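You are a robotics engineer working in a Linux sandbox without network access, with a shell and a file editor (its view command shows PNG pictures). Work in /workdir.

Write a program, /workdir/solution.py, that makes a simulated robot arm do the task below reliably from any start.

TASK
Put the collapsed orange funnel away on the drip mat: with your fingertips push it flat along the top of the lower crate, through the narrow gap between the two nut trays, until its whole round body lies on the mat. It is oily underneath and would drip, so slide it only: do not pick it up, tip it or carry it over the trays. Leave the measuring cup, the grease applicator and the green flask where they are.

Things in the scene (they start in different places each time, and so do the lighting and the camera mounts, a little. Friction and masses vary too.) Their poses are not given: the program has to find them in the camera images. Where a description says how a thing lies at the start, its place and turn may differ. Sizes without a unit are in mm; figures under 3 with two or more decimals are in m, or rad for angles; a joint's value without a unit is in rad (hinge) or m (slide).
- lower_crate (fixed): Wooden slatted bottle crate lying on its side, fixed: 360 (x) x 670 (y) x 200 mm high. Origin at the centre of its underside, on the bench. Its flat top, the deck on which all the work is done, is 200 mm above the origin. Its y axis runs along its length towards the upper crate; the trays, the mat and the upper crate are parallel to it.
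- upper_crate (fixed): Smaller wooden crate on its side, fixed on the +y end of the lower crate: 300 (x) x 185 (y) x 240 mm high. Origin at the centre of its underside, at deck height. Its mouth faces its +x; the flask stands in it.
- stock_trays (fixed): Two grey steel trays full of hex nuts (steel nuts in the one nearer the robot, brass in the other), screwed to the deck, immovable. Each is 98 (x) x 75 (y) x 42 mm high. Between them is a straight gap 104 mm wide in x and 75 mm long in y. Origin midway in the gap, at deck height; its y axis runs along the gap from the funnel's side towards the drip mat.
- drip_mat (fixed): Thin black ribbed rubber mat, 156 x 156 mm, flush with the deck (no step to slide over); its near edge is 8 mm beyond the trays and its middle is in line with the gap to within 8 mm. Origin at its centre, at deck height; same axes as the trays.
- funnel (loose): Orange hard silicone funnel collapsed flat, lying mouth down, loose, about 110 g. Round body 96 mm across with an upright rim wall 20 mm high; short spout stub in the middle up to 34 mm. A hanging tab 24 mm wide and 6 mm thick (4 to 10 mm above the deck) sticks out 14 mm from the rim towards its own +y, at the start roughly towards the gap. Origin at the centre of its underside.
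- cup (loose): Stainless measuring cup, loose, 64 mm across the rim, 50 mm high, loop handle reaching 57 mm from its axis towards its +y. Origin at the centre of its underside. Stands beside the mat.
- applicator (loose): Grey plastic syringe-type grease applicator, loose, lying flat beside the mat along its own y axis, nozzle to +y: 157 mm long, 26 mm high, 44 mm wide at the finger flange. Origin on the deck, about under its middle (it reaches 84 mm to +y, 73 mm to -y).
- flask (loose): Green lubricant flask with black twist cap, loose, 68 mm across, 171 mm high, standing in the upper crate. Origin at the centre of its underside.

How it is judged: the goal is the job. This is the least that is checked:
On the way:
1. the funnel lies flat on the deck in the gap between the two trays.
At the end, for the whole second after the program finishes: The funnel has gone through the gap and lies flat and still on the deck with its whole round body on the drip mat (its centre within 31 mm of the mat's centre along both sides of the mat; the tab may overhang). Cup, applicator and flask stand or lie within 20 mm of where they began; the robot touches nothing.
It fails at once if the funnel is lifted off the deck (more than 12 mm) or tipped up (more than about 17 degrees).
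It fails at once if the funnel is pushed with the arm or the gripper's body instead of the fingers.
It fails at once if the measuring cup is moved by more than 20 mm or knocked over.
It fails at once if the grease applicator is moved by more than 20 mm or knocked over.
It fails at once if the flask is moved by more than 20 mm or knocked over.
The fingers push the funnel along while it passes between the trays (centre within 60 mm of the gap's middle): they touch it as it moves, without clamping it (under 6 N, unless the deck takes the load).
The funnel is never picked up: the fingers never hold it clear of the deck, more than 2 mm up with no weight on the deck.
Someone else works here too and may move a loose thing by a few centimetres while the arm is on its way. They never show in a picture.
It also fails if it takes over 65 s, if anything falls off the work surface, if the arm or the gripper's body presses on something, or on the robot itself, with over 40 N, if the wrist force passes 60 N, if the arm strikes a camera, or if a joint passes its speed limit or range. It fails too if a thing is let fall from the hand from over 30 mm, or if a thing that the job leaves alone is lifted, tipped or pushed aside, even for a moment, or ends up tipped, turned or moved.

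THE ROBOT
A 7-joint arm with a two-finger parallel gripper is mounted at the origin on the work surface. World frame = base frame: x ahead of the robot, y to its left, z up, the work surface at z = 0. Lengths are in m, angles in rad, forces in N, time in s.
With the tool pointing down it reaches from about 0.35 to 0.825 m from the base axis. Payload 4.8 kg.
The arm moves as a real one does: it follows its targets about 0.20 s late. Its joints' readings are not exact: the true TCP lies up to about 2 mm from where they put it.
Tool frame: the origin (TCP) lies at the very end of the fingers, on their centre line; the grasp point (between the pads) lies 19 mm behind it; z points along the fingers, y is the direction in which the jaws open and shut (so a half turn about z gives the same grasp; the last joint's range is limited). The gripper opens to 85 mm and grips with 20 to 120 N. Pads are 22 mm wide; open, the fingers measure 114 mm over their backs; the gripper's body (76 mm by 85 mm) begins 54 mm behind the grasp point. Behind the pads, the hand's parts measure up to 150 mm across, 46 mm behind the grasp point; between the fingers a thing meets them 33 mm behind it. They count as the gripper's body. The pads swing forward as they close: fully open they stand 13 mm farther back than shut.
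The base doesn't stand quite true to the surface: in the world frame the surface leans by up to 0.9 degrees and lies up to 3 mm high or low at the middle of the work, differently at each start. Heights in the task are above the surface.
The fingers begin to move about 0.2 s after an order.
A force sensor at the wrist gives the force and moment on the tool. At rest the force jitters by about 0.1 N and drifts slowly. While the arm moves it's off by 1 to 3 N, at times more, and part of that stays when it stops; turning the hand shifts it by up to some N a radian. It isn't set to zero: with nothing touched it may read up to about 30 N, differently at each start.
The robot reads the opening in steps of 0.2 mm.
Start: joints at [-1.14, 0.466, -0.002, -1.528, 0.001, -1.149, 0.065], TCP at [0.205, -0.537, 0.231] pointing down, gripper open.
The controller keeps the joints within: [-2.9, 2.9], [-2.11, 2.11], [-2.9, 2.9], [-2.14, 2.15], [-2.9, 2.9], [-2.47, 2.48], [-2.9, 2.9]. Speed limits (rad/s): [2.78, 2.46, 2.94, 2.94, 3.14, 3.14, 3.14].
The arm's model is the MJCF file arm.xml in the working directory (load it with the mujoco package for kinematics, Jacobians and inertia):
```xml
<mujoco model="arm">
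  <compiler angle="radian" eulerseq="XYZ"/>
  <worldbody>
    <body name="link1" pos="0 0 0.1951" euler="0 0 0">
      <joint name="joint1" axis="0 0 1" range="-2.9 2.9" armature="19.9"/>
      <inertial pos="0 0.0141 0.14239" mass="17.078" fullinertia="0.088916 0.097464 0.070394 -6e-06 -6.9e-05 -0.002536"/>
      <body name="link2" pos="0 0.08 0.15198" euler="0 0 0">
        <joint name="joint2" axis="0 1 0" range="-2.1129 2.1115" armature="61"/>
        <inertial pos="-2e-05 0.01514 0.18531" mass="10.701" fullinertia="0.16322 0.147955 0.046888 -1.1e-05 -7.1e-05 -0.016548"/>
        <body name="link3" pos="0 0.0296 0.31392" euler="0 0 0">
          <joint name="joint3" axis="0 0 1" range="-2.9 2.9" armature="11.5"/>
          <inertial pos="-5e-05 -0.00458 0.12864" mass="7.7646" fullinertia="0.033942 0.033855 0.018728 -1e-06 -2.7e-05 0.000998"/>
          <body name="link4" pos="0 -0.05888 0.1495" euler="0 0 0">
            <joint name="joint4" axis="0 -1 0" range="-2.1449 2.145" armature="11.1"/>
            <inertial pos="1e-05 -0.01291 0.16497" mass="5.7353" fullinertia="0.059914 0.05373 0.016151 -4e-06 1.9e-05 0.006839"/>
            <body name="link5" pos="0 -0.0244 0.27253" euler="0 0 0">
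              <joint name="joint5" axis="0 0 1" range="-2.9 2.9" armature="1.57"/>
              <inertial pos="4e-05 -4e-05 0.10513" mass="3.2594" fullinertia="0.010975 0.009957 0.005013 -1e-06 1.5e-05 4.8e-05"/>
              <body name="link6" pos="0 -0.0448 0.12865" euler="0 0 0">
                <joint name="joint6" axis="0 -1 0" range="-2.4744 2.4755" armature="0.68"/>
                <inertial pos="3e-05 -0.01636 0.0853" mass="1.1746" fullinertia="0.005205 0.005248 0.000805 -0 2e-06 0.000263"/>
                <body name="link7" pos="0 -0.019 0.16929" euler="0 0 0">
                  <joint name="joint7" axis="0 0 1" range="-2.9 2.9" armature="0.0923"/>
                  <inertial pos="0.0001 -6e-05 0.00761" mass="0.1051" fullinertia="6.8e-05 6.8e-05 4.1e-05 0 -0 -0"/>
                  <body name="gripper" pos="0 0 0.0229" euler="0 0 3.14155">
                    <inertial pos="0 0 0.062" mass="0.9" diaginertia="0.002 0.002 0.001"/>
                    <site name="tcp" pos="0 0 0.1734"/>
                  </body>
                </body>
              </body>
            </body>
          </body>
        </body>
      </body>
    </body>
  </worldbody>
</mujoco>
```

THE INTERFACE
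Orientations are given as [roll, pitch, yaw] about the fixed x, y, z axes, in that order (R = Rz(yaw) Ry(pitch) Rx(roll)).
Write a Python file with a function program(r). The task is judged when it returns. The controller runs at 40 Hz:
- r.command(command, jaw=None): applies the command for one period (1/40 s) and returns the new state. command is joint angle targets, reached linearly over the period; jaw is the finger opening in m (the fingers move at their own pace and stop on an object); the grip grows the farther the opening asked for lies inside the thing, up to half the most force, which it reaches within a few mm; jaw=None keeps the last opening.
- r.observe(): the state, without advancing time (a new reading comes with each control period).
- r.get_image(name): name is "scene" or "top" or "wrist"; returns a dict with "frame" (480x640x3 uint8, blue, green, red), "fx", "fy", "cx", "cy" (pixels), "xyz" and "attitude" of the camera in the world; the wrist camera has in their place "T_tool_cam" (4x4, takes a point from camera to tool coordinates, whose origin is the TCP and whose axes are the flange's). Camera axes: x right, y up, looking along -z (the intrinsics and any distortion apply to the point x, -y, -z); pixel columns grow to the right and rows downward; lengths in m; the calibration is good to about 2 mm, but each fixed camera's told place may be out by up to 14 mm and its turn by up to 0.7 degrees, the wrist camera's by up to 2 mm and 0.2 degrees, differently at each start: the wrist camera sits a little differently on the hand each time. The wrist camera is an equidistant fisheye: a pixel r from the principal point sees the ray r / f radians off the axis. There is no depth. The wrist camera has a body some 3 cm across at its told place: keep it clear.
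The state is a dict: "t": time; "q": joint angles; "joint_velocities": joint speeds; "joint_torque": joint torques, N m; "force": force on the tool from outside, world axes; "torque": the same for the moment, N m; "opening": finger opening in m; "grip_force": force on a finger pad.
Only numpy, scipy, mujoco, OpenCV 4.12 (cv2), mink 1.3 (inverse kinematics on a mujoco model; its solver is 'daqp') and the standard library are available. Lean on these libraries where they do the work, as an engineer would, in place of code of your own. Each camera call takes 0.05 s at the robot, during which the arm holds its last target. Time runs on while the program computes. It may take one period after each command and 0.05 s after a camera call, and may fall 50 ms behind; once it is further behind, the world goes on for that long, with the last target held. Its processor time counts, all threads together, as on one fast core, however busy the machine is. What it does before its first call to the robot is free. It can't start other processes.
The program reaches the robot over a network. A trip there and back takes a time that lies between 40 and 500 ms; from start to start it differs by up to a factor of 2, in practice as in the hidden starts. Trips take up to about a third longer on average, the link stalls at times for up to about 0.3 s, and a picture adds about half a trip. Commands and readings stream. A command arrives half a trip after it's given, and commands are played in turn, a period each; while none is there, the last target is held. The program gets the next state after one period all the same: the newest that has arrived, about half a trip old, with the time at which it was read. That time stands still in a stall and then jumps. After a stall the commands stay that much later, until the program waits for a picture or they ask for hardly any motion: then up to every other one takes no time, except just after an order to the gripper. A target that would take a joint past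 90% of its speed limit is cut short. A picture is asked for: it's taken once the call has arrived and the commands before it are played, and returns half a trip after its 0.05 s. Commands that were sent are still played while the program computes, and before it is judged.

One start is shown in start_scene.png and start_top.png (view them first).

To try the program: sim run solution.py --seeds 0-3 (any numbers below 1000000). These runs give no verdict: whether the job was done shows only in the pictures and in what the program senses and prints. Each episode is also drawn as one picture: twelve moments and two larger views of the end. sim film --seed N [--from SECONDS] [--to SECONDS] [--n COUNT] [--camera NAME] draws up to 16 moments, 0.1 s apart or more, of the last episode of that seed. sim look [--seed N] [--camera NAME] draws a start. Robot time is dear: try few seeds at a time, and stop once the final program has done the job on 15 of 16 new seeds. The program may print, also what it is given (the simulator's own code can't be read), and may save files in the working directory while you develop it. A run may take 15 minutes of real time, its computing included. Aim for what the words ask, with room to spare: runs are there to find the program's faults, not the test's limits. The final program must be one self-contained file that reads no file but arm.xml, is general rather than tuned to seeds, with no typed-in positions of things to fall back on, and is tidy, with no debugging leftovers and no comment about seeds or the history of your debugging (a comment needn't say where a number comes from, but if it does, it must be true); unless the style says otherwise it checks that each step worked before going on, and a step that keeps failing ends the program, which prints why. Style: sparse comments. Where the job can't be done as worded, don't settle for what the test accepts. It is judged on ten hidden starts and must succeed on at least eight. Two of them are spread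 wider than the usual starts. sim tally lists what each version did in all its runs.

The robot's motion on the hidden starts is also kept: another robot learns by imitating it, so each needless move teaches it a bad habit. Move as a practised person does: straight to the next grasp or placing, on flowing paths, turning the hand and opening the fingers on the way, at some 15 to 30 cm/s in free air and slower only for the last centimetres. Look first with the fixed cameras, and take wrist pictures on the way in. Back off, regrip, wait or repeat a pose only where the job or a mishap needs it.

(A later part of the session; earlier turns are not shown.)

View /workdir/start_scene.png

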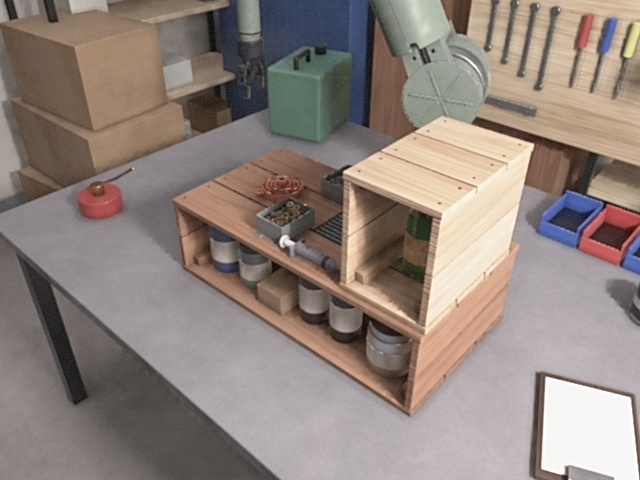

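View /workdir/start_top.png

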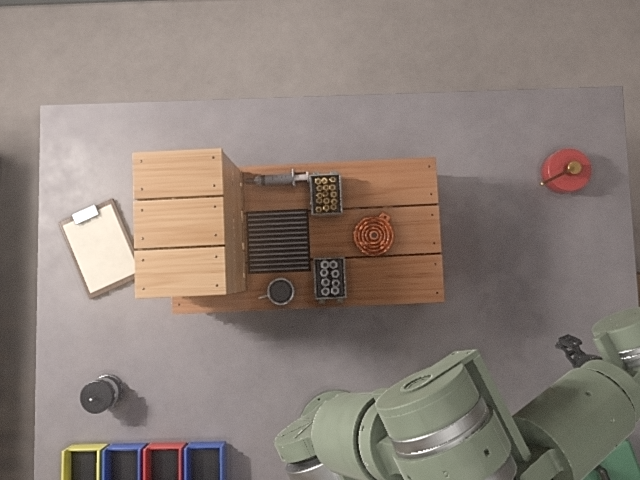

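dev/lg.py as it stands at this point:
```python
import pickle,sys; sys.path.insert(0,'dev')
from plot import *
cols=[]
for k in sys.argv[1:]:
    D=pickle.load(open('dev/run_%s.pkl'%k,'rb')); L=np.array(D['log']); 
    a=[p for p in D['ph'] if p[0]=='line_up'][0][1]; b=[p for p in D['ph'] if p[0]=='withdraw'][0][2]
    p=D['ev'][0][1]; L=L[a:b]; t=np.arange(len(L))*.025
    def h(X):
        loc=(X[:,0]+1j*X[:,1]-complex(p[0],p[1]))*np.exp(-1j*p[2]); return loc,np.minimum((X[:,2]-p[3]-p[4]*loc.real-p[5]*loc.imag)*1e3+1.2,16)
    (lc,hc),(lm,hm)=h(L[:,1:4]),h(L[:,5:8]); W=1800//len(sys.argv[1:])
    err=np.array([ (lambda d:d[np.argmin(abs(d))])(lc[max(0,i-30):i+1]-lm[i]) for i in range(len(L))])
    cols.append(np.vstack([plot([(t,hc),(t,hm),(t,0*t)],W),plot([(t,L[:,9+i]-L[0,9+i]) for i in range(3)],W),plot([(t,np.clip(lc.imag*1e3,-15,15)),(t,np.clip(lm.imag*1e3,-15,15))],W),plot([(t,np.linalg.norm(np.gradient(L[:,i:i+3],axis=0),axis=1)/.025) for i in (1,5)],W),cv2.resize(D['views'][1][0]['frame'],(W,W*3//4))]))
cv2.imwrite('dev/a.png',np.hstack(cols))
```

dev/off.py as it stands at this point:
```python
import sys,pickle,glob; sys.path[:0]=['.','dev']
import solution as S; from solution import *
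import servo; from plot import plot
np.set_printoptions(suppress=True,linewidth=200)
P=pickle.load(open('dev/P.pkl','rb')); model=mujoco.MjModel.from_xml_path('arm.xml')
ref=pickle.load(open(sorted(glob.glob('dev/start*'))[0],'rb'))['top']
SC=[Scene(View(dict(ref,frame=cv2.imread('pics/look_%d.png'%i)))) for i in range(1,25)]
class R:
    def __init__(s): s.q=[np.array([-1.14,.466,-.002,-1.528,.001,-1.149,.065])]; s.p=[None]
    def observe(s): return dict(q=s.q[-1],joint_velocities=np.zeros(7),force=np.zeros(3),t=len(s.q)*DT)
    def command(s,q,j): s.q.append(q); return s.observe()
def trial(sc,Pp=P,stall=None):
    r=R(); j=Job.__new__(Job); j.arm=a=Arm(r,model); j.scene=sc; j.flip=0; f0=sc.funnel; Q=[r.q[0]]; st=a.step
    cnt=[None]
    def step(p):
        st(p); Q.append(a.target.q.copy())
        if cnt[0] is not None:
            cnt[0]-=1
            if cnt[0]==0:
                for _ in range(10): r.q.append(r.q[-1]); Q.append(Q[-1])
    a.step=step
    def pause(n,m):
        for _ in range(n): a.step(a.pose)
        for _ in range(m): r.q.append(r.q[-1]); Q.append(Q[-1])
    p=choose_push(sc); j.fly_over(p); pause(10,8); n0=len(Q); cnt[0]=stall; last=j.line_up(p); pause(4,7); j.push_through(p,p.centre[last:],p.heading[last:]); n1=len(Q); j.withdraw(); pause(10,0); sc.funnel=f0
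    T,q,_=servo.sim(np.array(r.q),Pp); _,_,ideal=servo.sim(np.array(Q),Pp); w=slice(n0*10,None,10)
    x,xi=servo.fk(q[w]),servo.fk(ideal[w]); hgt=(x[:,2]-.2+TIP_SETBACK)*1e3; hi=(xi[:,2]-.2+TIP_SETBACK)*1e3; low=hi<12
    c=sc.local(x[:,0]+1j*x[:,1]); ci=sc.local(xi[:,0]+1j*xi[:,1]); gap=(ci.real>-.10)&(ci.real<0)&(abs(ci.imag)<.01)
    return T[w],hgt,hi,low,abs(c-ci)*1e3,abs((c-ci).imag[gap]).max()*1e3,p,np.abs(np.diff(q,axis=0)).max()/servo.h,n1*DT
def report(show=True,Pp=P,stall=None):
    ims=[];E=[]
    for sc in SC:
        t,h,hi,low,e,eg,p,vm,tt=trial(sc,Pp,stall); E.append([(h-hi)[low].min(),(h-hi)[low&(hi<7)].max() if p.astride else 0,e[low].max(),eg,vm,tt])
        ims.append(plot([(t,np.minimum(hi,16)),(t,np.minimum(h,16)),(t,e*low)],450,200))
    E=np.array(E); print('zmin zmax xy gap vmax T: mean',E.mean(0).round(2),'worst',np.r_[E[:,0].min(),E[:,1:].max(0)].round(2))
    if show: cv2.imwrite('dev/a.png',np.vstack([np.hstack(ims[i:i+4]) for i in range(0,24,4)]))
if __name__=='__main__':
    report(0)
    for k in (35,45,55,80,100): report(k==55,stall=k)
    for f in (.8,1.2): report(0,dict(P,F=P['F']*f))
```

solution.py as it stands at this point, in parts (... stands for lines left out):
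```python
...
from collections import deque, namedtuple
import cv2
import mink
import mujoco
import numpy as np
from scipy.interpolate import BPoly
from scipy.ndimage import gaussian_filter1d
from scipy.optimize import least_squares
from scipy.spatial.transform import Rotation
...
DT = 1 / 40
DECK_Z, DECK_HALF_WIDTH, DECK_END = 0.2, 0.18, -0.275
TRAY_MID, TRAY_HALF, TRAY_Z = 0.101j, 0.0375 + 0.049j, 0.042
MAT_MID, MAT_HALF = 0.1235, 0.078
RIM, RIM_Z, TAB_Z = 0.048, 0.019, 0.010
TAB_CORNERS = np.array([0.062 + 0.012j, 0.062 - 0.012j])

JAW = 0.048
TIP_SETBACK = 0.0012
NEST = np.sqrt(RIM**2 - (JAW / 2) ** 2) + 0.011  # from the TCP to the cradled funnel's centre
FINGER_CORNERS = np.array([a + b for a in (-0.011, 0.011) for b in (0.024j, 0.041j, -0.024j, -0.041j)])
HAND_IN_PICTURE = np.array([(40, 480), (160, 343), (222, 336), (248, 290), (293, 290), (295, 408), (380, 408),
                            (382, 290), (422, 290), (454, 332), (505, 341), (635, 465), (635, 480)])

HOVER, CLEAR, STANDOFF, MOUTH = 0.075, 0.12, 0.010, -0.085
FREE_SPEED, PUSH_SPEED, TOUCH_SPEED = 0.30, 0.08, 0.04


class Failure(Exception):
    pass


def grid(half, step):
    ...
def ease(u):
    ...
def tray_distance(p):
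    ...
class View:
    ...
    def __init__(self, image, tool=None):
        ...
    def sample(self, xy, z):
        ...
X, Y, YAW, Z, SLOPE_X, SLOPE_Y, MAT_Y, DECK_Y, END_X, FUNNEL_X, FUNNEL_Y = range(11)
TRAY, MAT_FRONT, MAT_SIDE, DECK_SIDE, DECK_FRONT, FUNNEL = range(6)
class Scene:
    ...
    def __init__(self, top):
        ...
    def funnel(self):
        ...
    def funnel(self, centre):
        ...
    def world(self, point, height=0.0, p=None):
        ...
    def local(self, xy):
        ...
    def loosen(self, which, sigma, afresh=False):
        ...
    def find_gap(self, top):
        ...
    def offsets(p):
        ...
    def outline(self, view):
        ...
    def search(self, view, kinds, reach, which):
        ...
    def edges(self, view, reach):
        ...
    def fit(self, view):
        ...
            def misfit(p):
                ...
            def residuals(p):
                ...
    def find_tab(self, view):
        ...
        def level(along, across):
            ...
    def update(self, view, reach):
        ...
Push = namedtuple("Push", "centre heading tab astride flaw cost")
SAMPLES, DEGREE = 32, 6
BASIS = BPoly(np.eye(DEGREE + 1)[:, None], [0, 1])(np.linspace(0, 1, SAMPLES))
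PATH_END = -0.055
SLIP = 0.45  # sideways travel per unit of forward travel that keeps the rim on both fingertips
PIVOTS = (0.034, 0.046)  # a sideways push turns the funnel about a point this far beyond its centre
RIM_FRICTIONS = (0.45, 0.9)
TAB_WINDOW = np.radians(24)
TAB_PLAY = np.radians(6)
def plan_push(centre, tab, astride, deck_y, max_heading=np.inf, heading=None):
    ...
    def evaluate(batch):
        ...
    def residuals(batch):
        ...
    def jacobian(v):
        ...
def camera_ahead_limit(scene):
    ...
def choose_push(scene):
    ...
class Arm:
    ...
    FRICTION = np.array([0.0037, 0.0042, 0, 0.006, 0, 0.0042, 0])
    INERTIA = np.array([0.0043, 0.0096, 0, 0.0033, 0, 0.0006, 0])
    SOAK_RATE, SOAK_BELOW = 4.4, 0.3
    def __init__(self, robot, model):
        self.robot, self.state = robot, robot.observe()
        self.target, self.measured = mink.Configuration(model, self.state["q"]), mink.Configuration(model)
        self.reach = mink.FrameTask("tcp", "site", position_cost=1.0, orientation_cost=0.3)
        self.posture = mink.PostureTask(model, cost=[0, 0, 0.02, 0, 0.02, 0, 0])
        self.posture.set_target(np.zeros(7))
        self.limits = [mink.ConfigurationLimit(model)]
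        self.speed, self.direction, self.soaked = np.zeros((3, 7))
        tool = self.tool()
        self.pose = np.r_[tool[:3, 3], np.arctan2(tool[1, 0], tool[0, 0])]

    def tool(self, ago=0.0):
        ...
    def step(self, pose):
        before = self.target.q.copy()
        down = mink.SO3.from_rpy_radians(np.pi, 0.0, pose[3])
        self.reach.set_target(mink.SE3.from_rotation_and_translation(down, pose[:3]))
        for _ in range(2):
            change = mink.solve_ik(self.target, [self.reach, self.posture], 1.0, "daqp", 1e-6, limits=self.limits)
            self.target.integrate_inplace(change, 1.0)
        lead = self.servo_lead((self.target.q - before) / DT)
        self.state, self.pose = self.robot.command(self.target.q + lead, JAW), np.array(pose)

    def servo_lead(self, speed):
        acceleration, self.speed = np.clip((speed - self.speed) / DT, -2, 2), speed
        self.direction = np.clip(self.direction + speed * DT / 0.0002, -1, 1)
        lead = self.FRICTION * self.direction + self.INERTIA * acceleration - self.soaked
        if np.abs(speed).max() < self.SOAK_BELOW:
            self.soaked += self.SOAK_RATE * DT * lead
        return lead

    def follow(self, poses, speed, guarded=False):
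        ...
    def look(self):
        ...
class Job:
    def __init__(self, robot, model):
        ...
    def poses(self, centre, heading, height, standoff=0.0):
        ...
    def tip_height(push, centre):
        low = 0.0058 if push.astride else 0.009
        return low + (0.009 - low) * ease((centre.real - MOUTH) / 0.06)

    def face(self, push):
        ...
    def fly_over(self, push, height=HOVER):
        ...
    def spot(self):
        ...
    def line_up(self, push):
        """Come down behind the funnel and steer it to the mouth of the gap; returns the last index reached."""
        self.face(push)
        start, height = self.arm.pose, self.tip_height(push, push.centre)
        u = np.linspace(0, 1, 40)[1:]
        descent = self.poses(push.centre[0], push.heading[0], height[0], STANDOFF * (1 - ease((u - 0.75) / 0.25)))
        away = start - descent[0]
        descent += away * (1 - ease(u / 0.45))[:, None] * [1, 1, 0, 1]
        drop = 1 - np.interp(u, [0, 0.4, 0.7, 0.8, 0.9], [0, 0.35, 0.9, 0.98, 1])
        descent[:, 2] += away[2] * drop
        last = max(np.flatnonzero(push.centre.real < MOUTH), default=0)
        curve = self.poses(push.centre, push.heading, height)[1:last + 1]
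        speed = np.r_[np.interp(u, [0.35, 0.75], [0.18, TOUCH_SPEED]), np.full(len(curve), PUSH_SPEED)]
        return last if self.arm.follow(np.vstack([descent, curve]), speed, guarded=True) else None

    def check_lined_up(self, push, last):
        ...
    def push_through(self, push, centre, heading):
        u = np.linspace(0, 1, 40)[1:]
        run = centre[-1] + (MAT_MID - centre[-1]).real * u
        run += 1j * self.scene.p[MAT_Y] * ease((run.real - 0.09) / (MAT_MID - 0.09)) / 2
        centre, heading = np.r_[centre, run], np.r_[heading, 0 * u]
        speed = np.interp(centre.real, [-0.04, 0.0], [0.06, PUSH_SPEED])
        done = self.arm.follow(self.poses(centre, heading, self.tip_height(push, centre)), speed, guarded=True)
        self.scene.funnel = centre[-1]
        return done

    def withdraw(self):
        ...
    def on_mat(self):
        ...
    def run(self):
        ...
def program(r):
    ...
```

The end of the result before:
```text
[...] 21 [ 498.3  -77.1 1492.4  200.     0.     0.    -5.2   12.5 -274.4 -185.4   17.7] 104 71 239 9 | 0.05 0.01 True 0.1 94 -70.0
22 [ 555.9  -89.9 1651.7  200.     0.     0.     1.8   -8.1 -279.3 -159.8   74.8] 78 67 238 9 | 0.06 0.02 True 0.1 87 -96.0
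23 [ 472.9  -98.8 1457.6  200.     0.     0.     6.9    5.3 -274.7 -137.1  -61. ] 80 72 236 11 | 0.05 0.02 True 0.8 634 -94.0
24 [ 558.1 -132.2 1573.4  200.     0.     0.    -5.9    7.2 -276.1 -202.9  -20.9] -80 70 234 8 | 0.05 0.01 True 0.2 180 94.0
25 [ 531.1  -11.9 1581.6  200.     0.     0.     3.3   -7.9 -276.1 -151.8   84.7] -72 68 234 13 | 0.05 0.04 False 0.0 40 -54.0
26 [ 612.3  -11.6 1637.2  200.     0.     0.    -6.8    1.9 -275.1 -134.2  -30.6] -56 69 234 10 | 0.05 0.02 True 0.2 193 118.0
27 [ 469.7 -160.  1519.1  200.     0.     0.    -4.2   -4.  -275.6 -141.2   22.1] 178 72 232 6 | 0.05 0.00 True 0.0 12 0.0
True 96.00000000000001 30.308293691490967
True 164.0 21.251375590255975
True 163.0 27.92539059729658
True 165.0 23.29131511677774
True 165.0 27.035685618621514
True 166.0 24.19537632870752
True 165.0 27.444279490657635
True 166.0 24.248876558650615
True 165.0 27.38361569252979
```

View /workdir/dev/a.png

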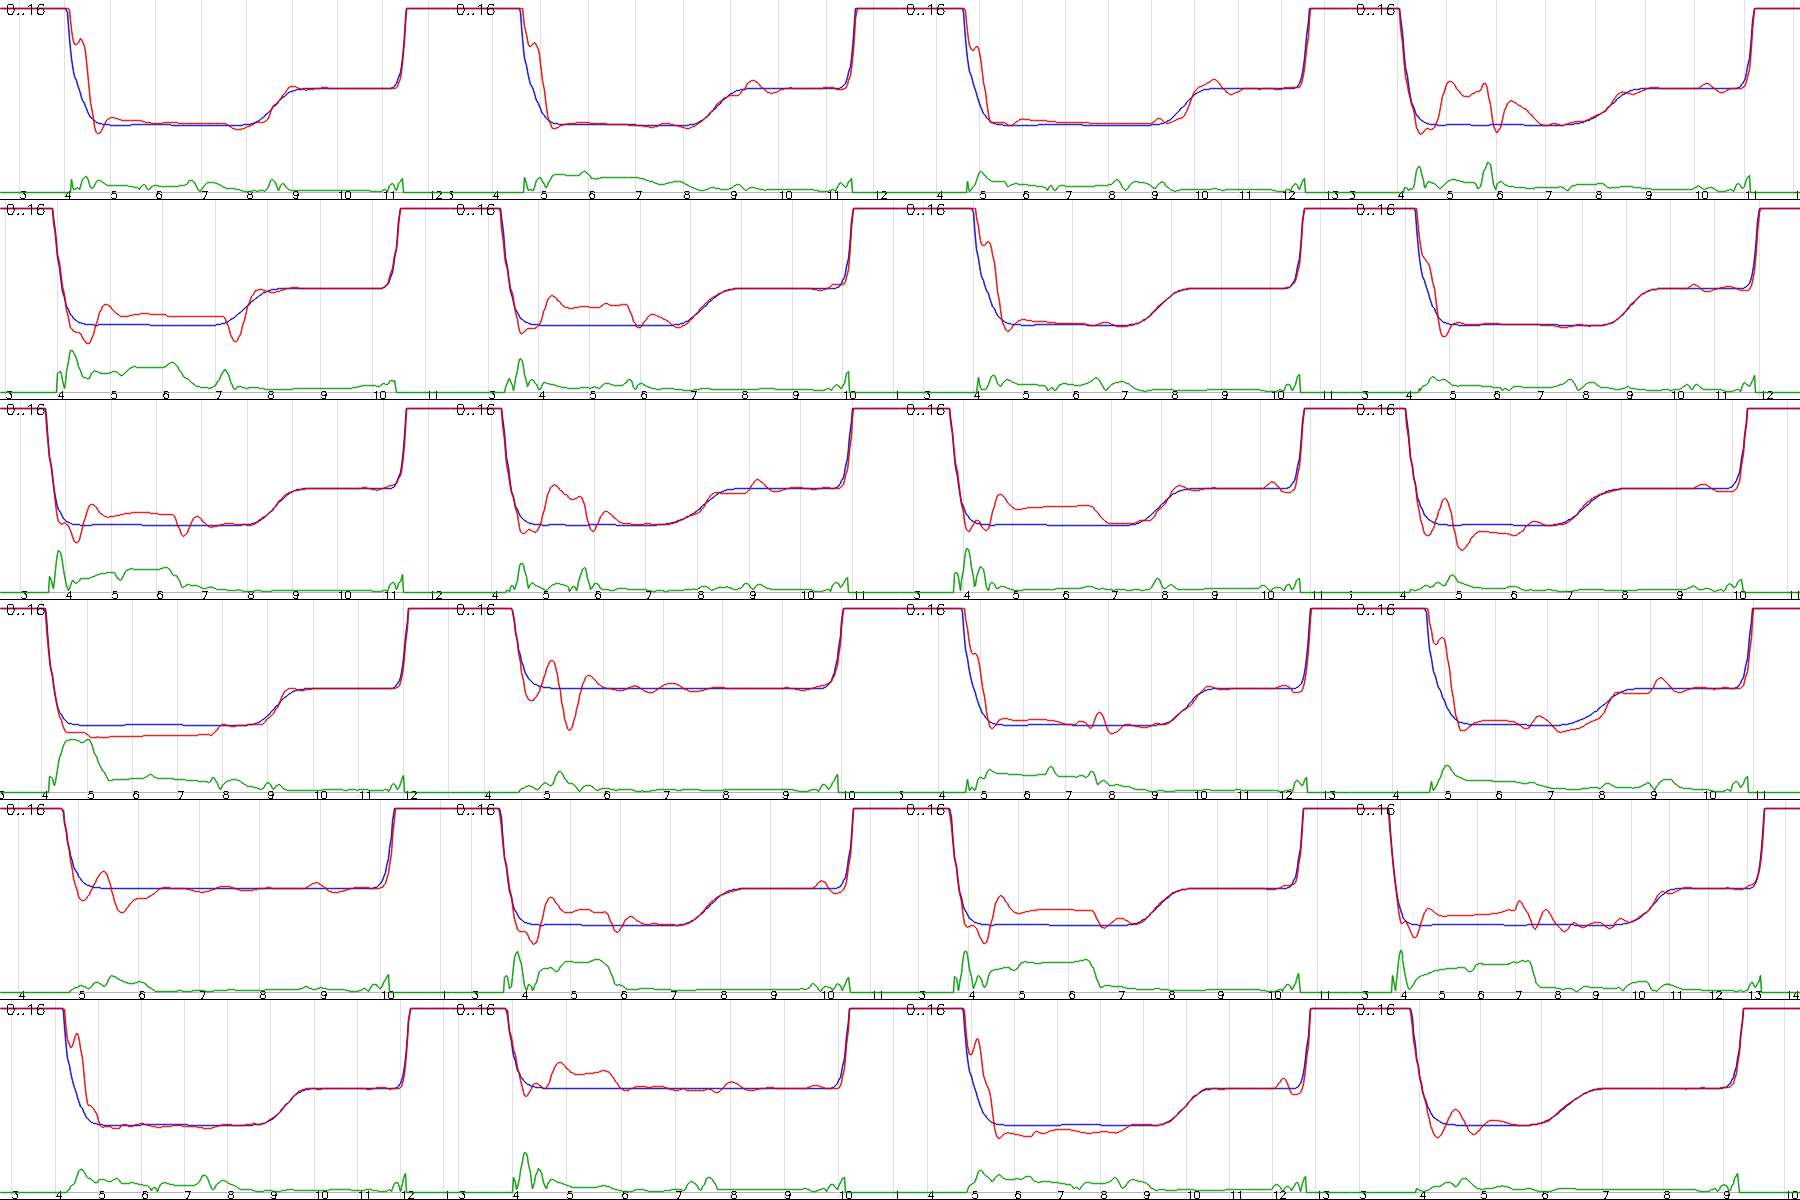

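```bash
cd /workdir; python - <<'E'
s=open('solution.py').read()
s=s.replace("""        self.state, self.pose = self.robot.command(self.target.q + lead, JAW), np.array(pose)
""","""        state = self.robot.command(self.target.q + lead, JAW)
        self.stale = self.stale + 1 if state["t"] == self.state["t"] else 0
        self.state, self.pose = state, np.array(pose)
""")
s=s.replace("if np.abs(speed).max() < self.SOAK_BELOW:","if np.abs(speed).max() < self.SOAK_BELOW or self.stale > 2:  # a stalled link halts the arm")
s=s.replace("self.speed, self.direction, self.soaked = np.zeros((3, 7))","self.speed, self.direction, self.soaked = np.zeros((3, 7))\n        self.stale = 0")
s=s.replace("FREE_SPEED, PUSH_SPEED, TOUCH_SPEED = 0.30, 0.08, 0.04","FREE_SPEED, PUSH_SPEED, STEER_SPEED, TOUCH_SPEED = 0.30, 0.09, 0.065, 0.035")
s=s.replace("np.full(len(curve), PUSH_SPEED)","np.minimum(TOUCH_SPEED + 0.008 * np.arange(len(curve)), STEER_SPEED)")
s=s.replace("[0.06, PUSH_SPEED]","[STEER_SPEED, PUSH_SPEED]")
open('solution.py','w').write(s)
s=open('dev/off.py').read()
s=s.replace("t=len(s.q)*DT)","t=max(len(s.q),s.hold)*DT)").replace("s.p=[None]","s.hold=0").replace("Q.append(Q[-1])\n    a.step","Q.append(Q[-1])\n                r.hold=len(r.q)+10\n    a.step")
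open('dev/off.py','w').write(s)
E
OPENBLAS_NUM_THREADS=1 python dev/off.py; sim run dev/wrap.py --seeds 5,8,23,16
```

```text
zmin zmax xy gap vmax T: mean [-1.08  0.95  2.33  0.39  0.79 10.86] worst [-1.8   2.08  3.52  1.36  1.4  13.73]
zmin zmax xy gap vmax T: mean [-1.79  0.91  1.78  0.39  0.79 11.11] worst [-3.34  2.06  2.5   1.36  1.4  13.98]
zmin zmax xy gap vmax T: mean [-1.71  1.05  2.27  0.41  0.79 11.11] worst [-3.88  2.26  3.6   1.36  1.4  13.98]
zmin zmax xy gap vmax T: mean [-1.39  1.31  2.33  0.4   0.79 11.11] worst [-2.92  2.8   4.28  1.36  1.4  13.98]
zmin zmax xy gap vmax T: mean [-1.29  1.47  2.35  0.37  0.79 11.11] worst [-2.6   3.4   3.52  1.37  1.4  13.98]
zmin zmax xy gap vmax T: mean [-1.32  1.48  2.39  0.35  0.79 11.11] worst [-3.06  2.69  3.52  1.37  1.4  13.98]
zmin zmax xy gap vmax T: mean [-0.55  0.87  1.54  0.31  0.79 10.86] worst [-0.92  2.3   2.53  1.02  1.4  13.73]
zmin zmax xy gap vmax T: mean [-1.71  1.18  3.18  0.55  0.79 10.86] worst [-2.63  3.13  4.44  1.88  1.4  13.73]
seed 5: ran (22.63 s)
  peaks (forces smoothed over 0.04 s; joint_speed as a share of its limit): {'wrist_N': 12.3, 'joint_speed': 0.21}
  printed:
    top [ 493.9   65.7 1497.6  200.     0.     0.     2.6   -8.3 -276.5 -207.7  -73.5] -95
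    fly_over 0.00-2.68  
      upd True [ 494.6   62.  1501.6  197.8    7.3    1.2    2.1   -9.2 -277.3 -209.4  -75.6] -95 61 69 35
    line_up 3.41-8.28  astride True flip 1 flaw 0.1 cost 77 head0 79 expect (-88+2.7j) head 6 tab -168
    check_lined_up 8.28-8.68  tab -168 score 15
    push_through 8.68-11.75  
    withdraw 11.75-13.05  
      upd True [ 495.8   59.9 1501.7  199.    11.8   -0.3    1.6   -8.4 -275.9  120.5    3.7] -171 16 108 41
    OK
    touch at -1.8
    saved 1995
seed 8: ran (21.62 s)
  peaks (forces smoothed over 0.04 s; joint_speed as a share of its limit): {'wrist_N': 27.51, 'joint_speed': 0.22}
  printed:
    top [ 486.9   -5.2 1654.7  200.     0.     0.     5.9   -7.5 -278.1 -139.    43.6] 96
    fly_over 0.00-2.51  
      upd True [ 485.3   -0.1 1653.8  198.9    1.     4.2    5.9   -7.3 -278.8 -139.    43.2] 96 64 74 30
    line_up 3.21-6.93  astride True flip 0 flaw 0.1 cost 60 head0 -78 expect (-88.4-3.9j) head -6 tab 168
      upd True [ 483.7   -0.2 1654.1  199.2   -1.5    2.1    4.9   -8.5 -278.4  -88.8   -6.3] 164 55 47 22
    check_lined_up 6.93-7.24  tab 164 score 22
    push_through 7.24-10.29  
    withdraw 10.29-11.59  
      upd True [ 483.5   -0.7 1653.6  199.6   -0.3    1.7    4.9   -8.5 -278.4  121.6    2.4] 169 64 102 35
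    OK
    touch at -1.8
    saved 1312
seed 23: ran (25.02 s)
  peaks (forces smoothed over 0.04 s; joint_speed as a share of its limit): {'wrist_N': 12.45, 'joint_speed': 0.21}
  printed:
    top [ 474.1 -112.2 1446.   200.     0.     0.     7.     5.9 -277.4 -138.2  -60.8] 80
    fly_over 0.00-2.30  
      upd True [ 475.  -105.8 1449.2  203.9   -6.8    0.4    7.3    5.9 -278.1 -140.   -62.9] 81 58 115 18
    line_up 2.62-9.63  astride True flip 0 flaw 0.8 cost 625 head0 -93 expect (-88.4-32.8j) head 25 tab -161
      upd True [ 474.7 -105.5 1449.2  204.    -6.3   -0.9    7.3    4.4 -278.   -87.5  -33.4] -165 54 23 15
    check_lined_up 9.63-10.16  tab -165 score 15
    push_through 10.16-13.81  
    withdraw 13.81-15.11  
      upd True [ 475.  -105.9 1448.4  204.1   -5.2   -1.1    7.1    4.4 -278.1  121.4    3.5] 170 62 106 36
    OK
    touch at -2.9
    saved 5170
seed 16: ran (22.92 s, 0.13 s of it while the program computed)
  peaks (forces smoothed over 0.04 s; joint_speed as a share of its limit): {'wrist_N': 8.55, 'joint_speed': 0.25}
  printed:
    top [ 623.   -24.6 1523.8  200.     0.     0.     4.8   -9.7 -277.8 -127.2   78.9] 37
    fly_over 0.00-2.79  
      upd True [ 631.1  -16.2 1520.8  202.7    0.9    4.1    4.6  -10.5 -278.7 -128.    79.1] 37 49 100 20
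    line_up 3.23-8.78  astride True flip 0 flaw 0.1 cost 182 head0 -137 expect (-89.1-1.1j) head -7 tab 167
      upd True [ 631.5  -16.1 1519.5  202.5   -1.2    3.4    4.6  -10.6 -278.8  -89.3   -1.1] 162 45 30 13
    check_lined_up 8.78-9.21  tab 162 score 13
    push_through 9.21-12.34  
    withdraw 12.34-13.64  
      upd True [ 631.1  -16.4 1519.1  202.8   -0.1    2.9    4.8  -10.6 -278.9  121.3    2.1] 168 64 100 30
    OK
    touch at -1.8
    saved 0158
seed 5 drawn, picture: /workdir/pics/film_15_5.png
seed 8 drawn, picture: /workdir/pics/film_15_8.png
seed 16 drawn, picture: /workdir/pics/film_15_16.png
seed 23 drawn, picture: /workdir/pics/film_15_23.png
4 run
```

```bash
cd /workdir; rm dev/TOUCH; sed -i 's/TIP_SETBACK = 0.0012/TIP_SETBACK = 0.0018/; s/low = 0.0058 if/low = 0.006 if/' solution.py; sed -i 's/\*1e3+1.2,16/*1e3+1.8,16/' dev/lg.py; python dev/lg.py 1995 1312 5170 0158
```

View /workdir/dev/a.png

```bash
cd /workdir; sim film --seed 23 --from 2 --to 15 --n 16
```

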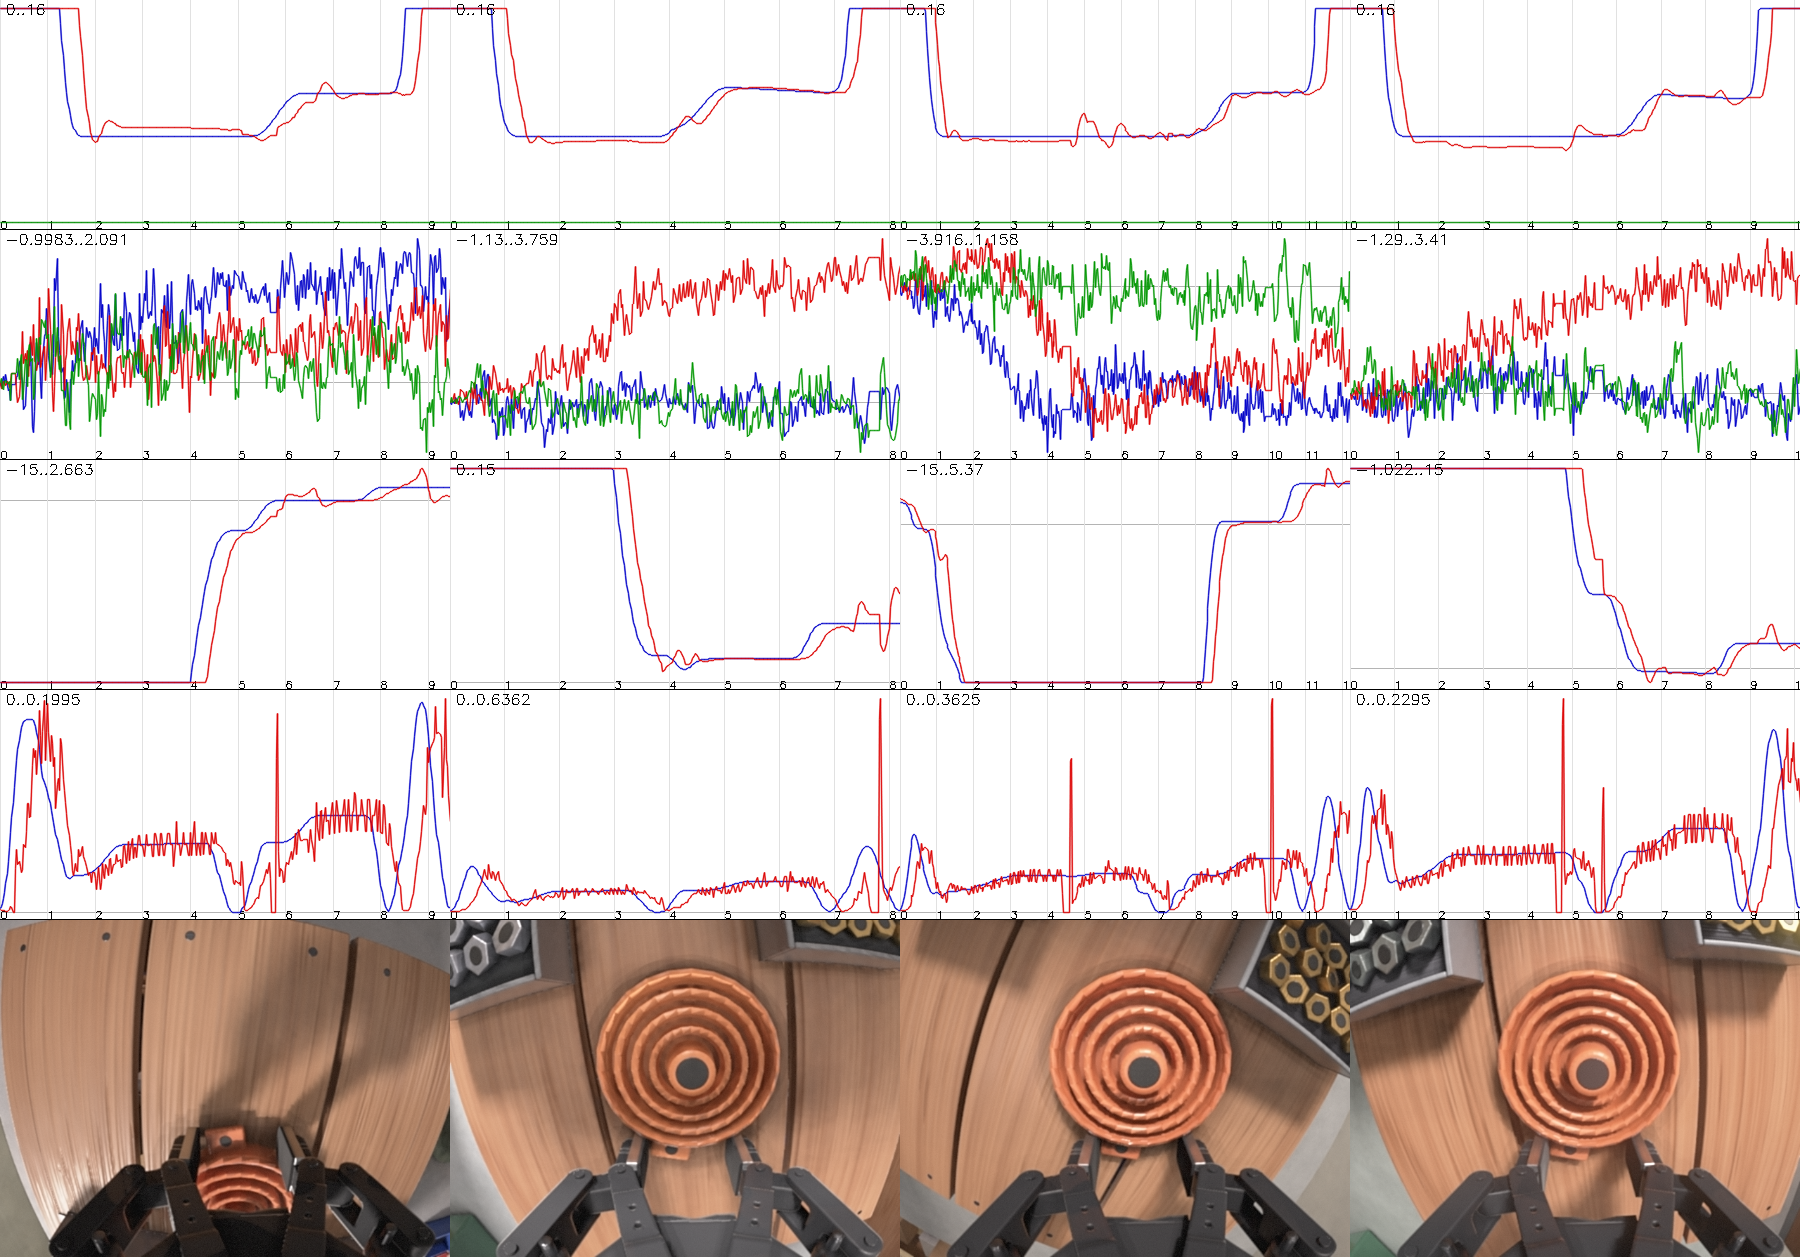

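```text
picture: /workdir/pics/part_0_23.png
```

View /workdir/pics/part_0_23.png

```bash
cd /workdir; cat > dev/t9.py <<'E'
import sys,time; sys.path[:0]=['.','dev']
from solution import *
rng=np.random.default_rng(0)
class Sc:
    p=np.zeros(11); p[YAW]=np.pi/2
    def world(s,c): return (.52-.03j+c*1j,)
cases=[]
for i in range(400):
    s=Sc(); s.funnel=complex(rng.uniform(-.225,-.10),rng.uniform(-.12,.12)); s.tab=rng.uniform(-np.pi,np.pi)
    if tray_distance(s.funnel+np.exp(1j*s.tab)*TAB_CORNERS).min()<.003: continue
    t=time.time(); p=choose_push(s); cases.append((s,p,time.time()-t))
fl=np.array([c[1].flaw*1e3 for c in cases]); print(len(fl),[(k,(fl>k).sum()) for k in (.5,1,2,4)],max(c[2] for c in cases))
cases.sort(key=lambda c:-c[1].flaw); ims=[]
for s,p,t in cases[:16]+cases[16::len(cases)//16][:16]:
    im=np.full((300,225,3),255,np.uint8); px=lambda z:np.c_[112-np.imag(z)*650,60-np.real(z)*650].astype(np.int32)
    for sd in(1,-1): cv2.rectangle(im,px(sd*TRAY_MID+TRAY_HALF)[0],px(sd*TRAY_MID-TRAY_HALF)[0],(90,90,90),-1)
    cv2.line(im,px(DECK_END+1j)[0],px(DECK_END-1j)[0],(0,0,0))
    cv2.circle(im,px(s.funnel)[0],31,(0,120,255)); cv2.polylines(im,[px(s.funnel+np.exp(1j*s.tab)*np.r_[.046+.012j,TAB_CORNERS,.046-.012j])],0,(0,0,255),2)
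    cv2.polylines(im,[px(p.centre)],0,(0,120,255)); cv2.polylines(im,[px(p.centre-NEST*np.exp(1j*p.heading))],0,(200,0,0))
    cv2.putText(im,'%.1f %d %s %d'%(p.flaw*1e3,p.cost,'A' if p.astride else 'F',np.degrees(s.tab)),(3,290),0,.5,(0,0,0)); im[:,-1]=0; ims.append(im)
cv2.imwrite('dev/b.png',np.vstack([np.hstack(ims[i:i+8]) for i in range(0,32,8)]))
E
OPENBLAS_NUM_THREADS=1 python dev/t9.py
```

View /workdir/dev/b.png

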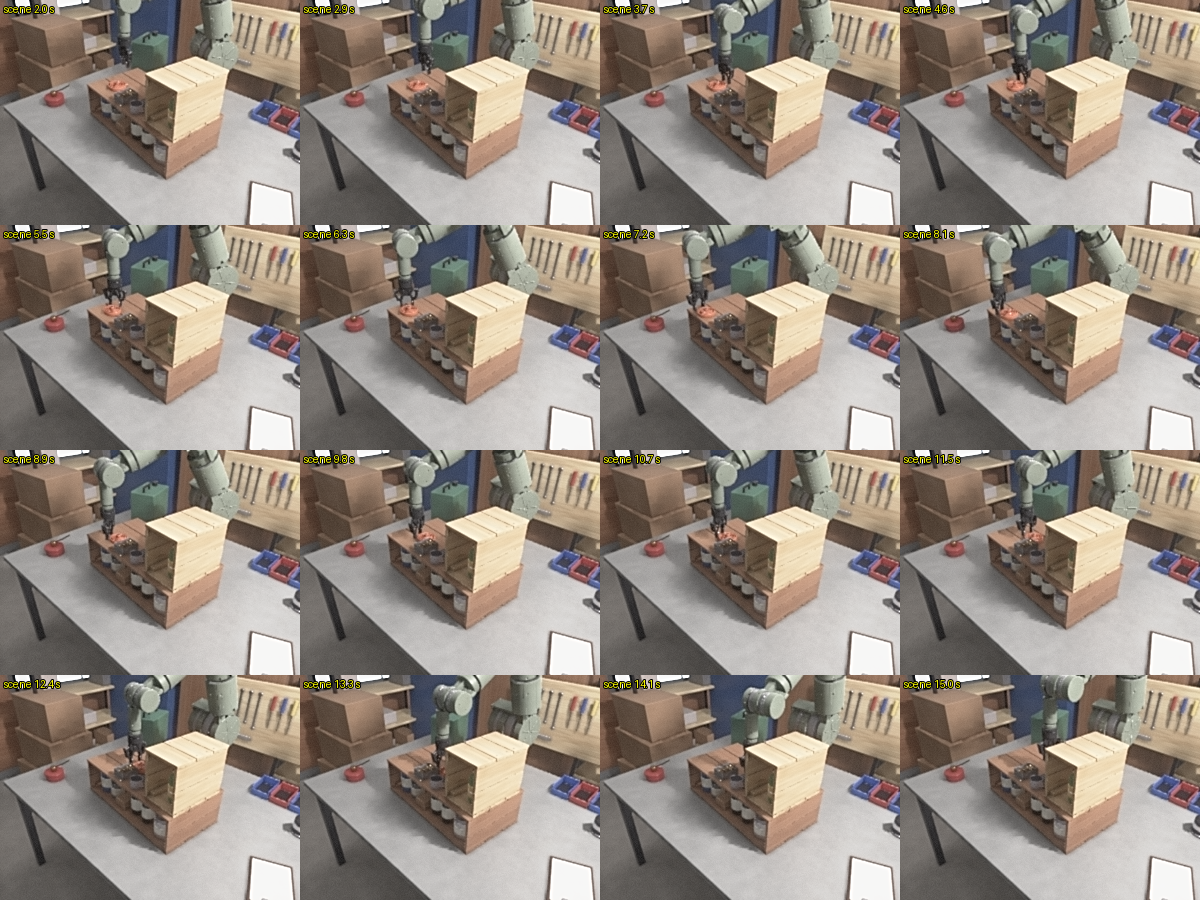

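```text
399 [(0.5, np.int64(97)), (1, np.int64(57)), (2, np.int64(43)), (4, np.int64(21))] 0.06313800811767578
```

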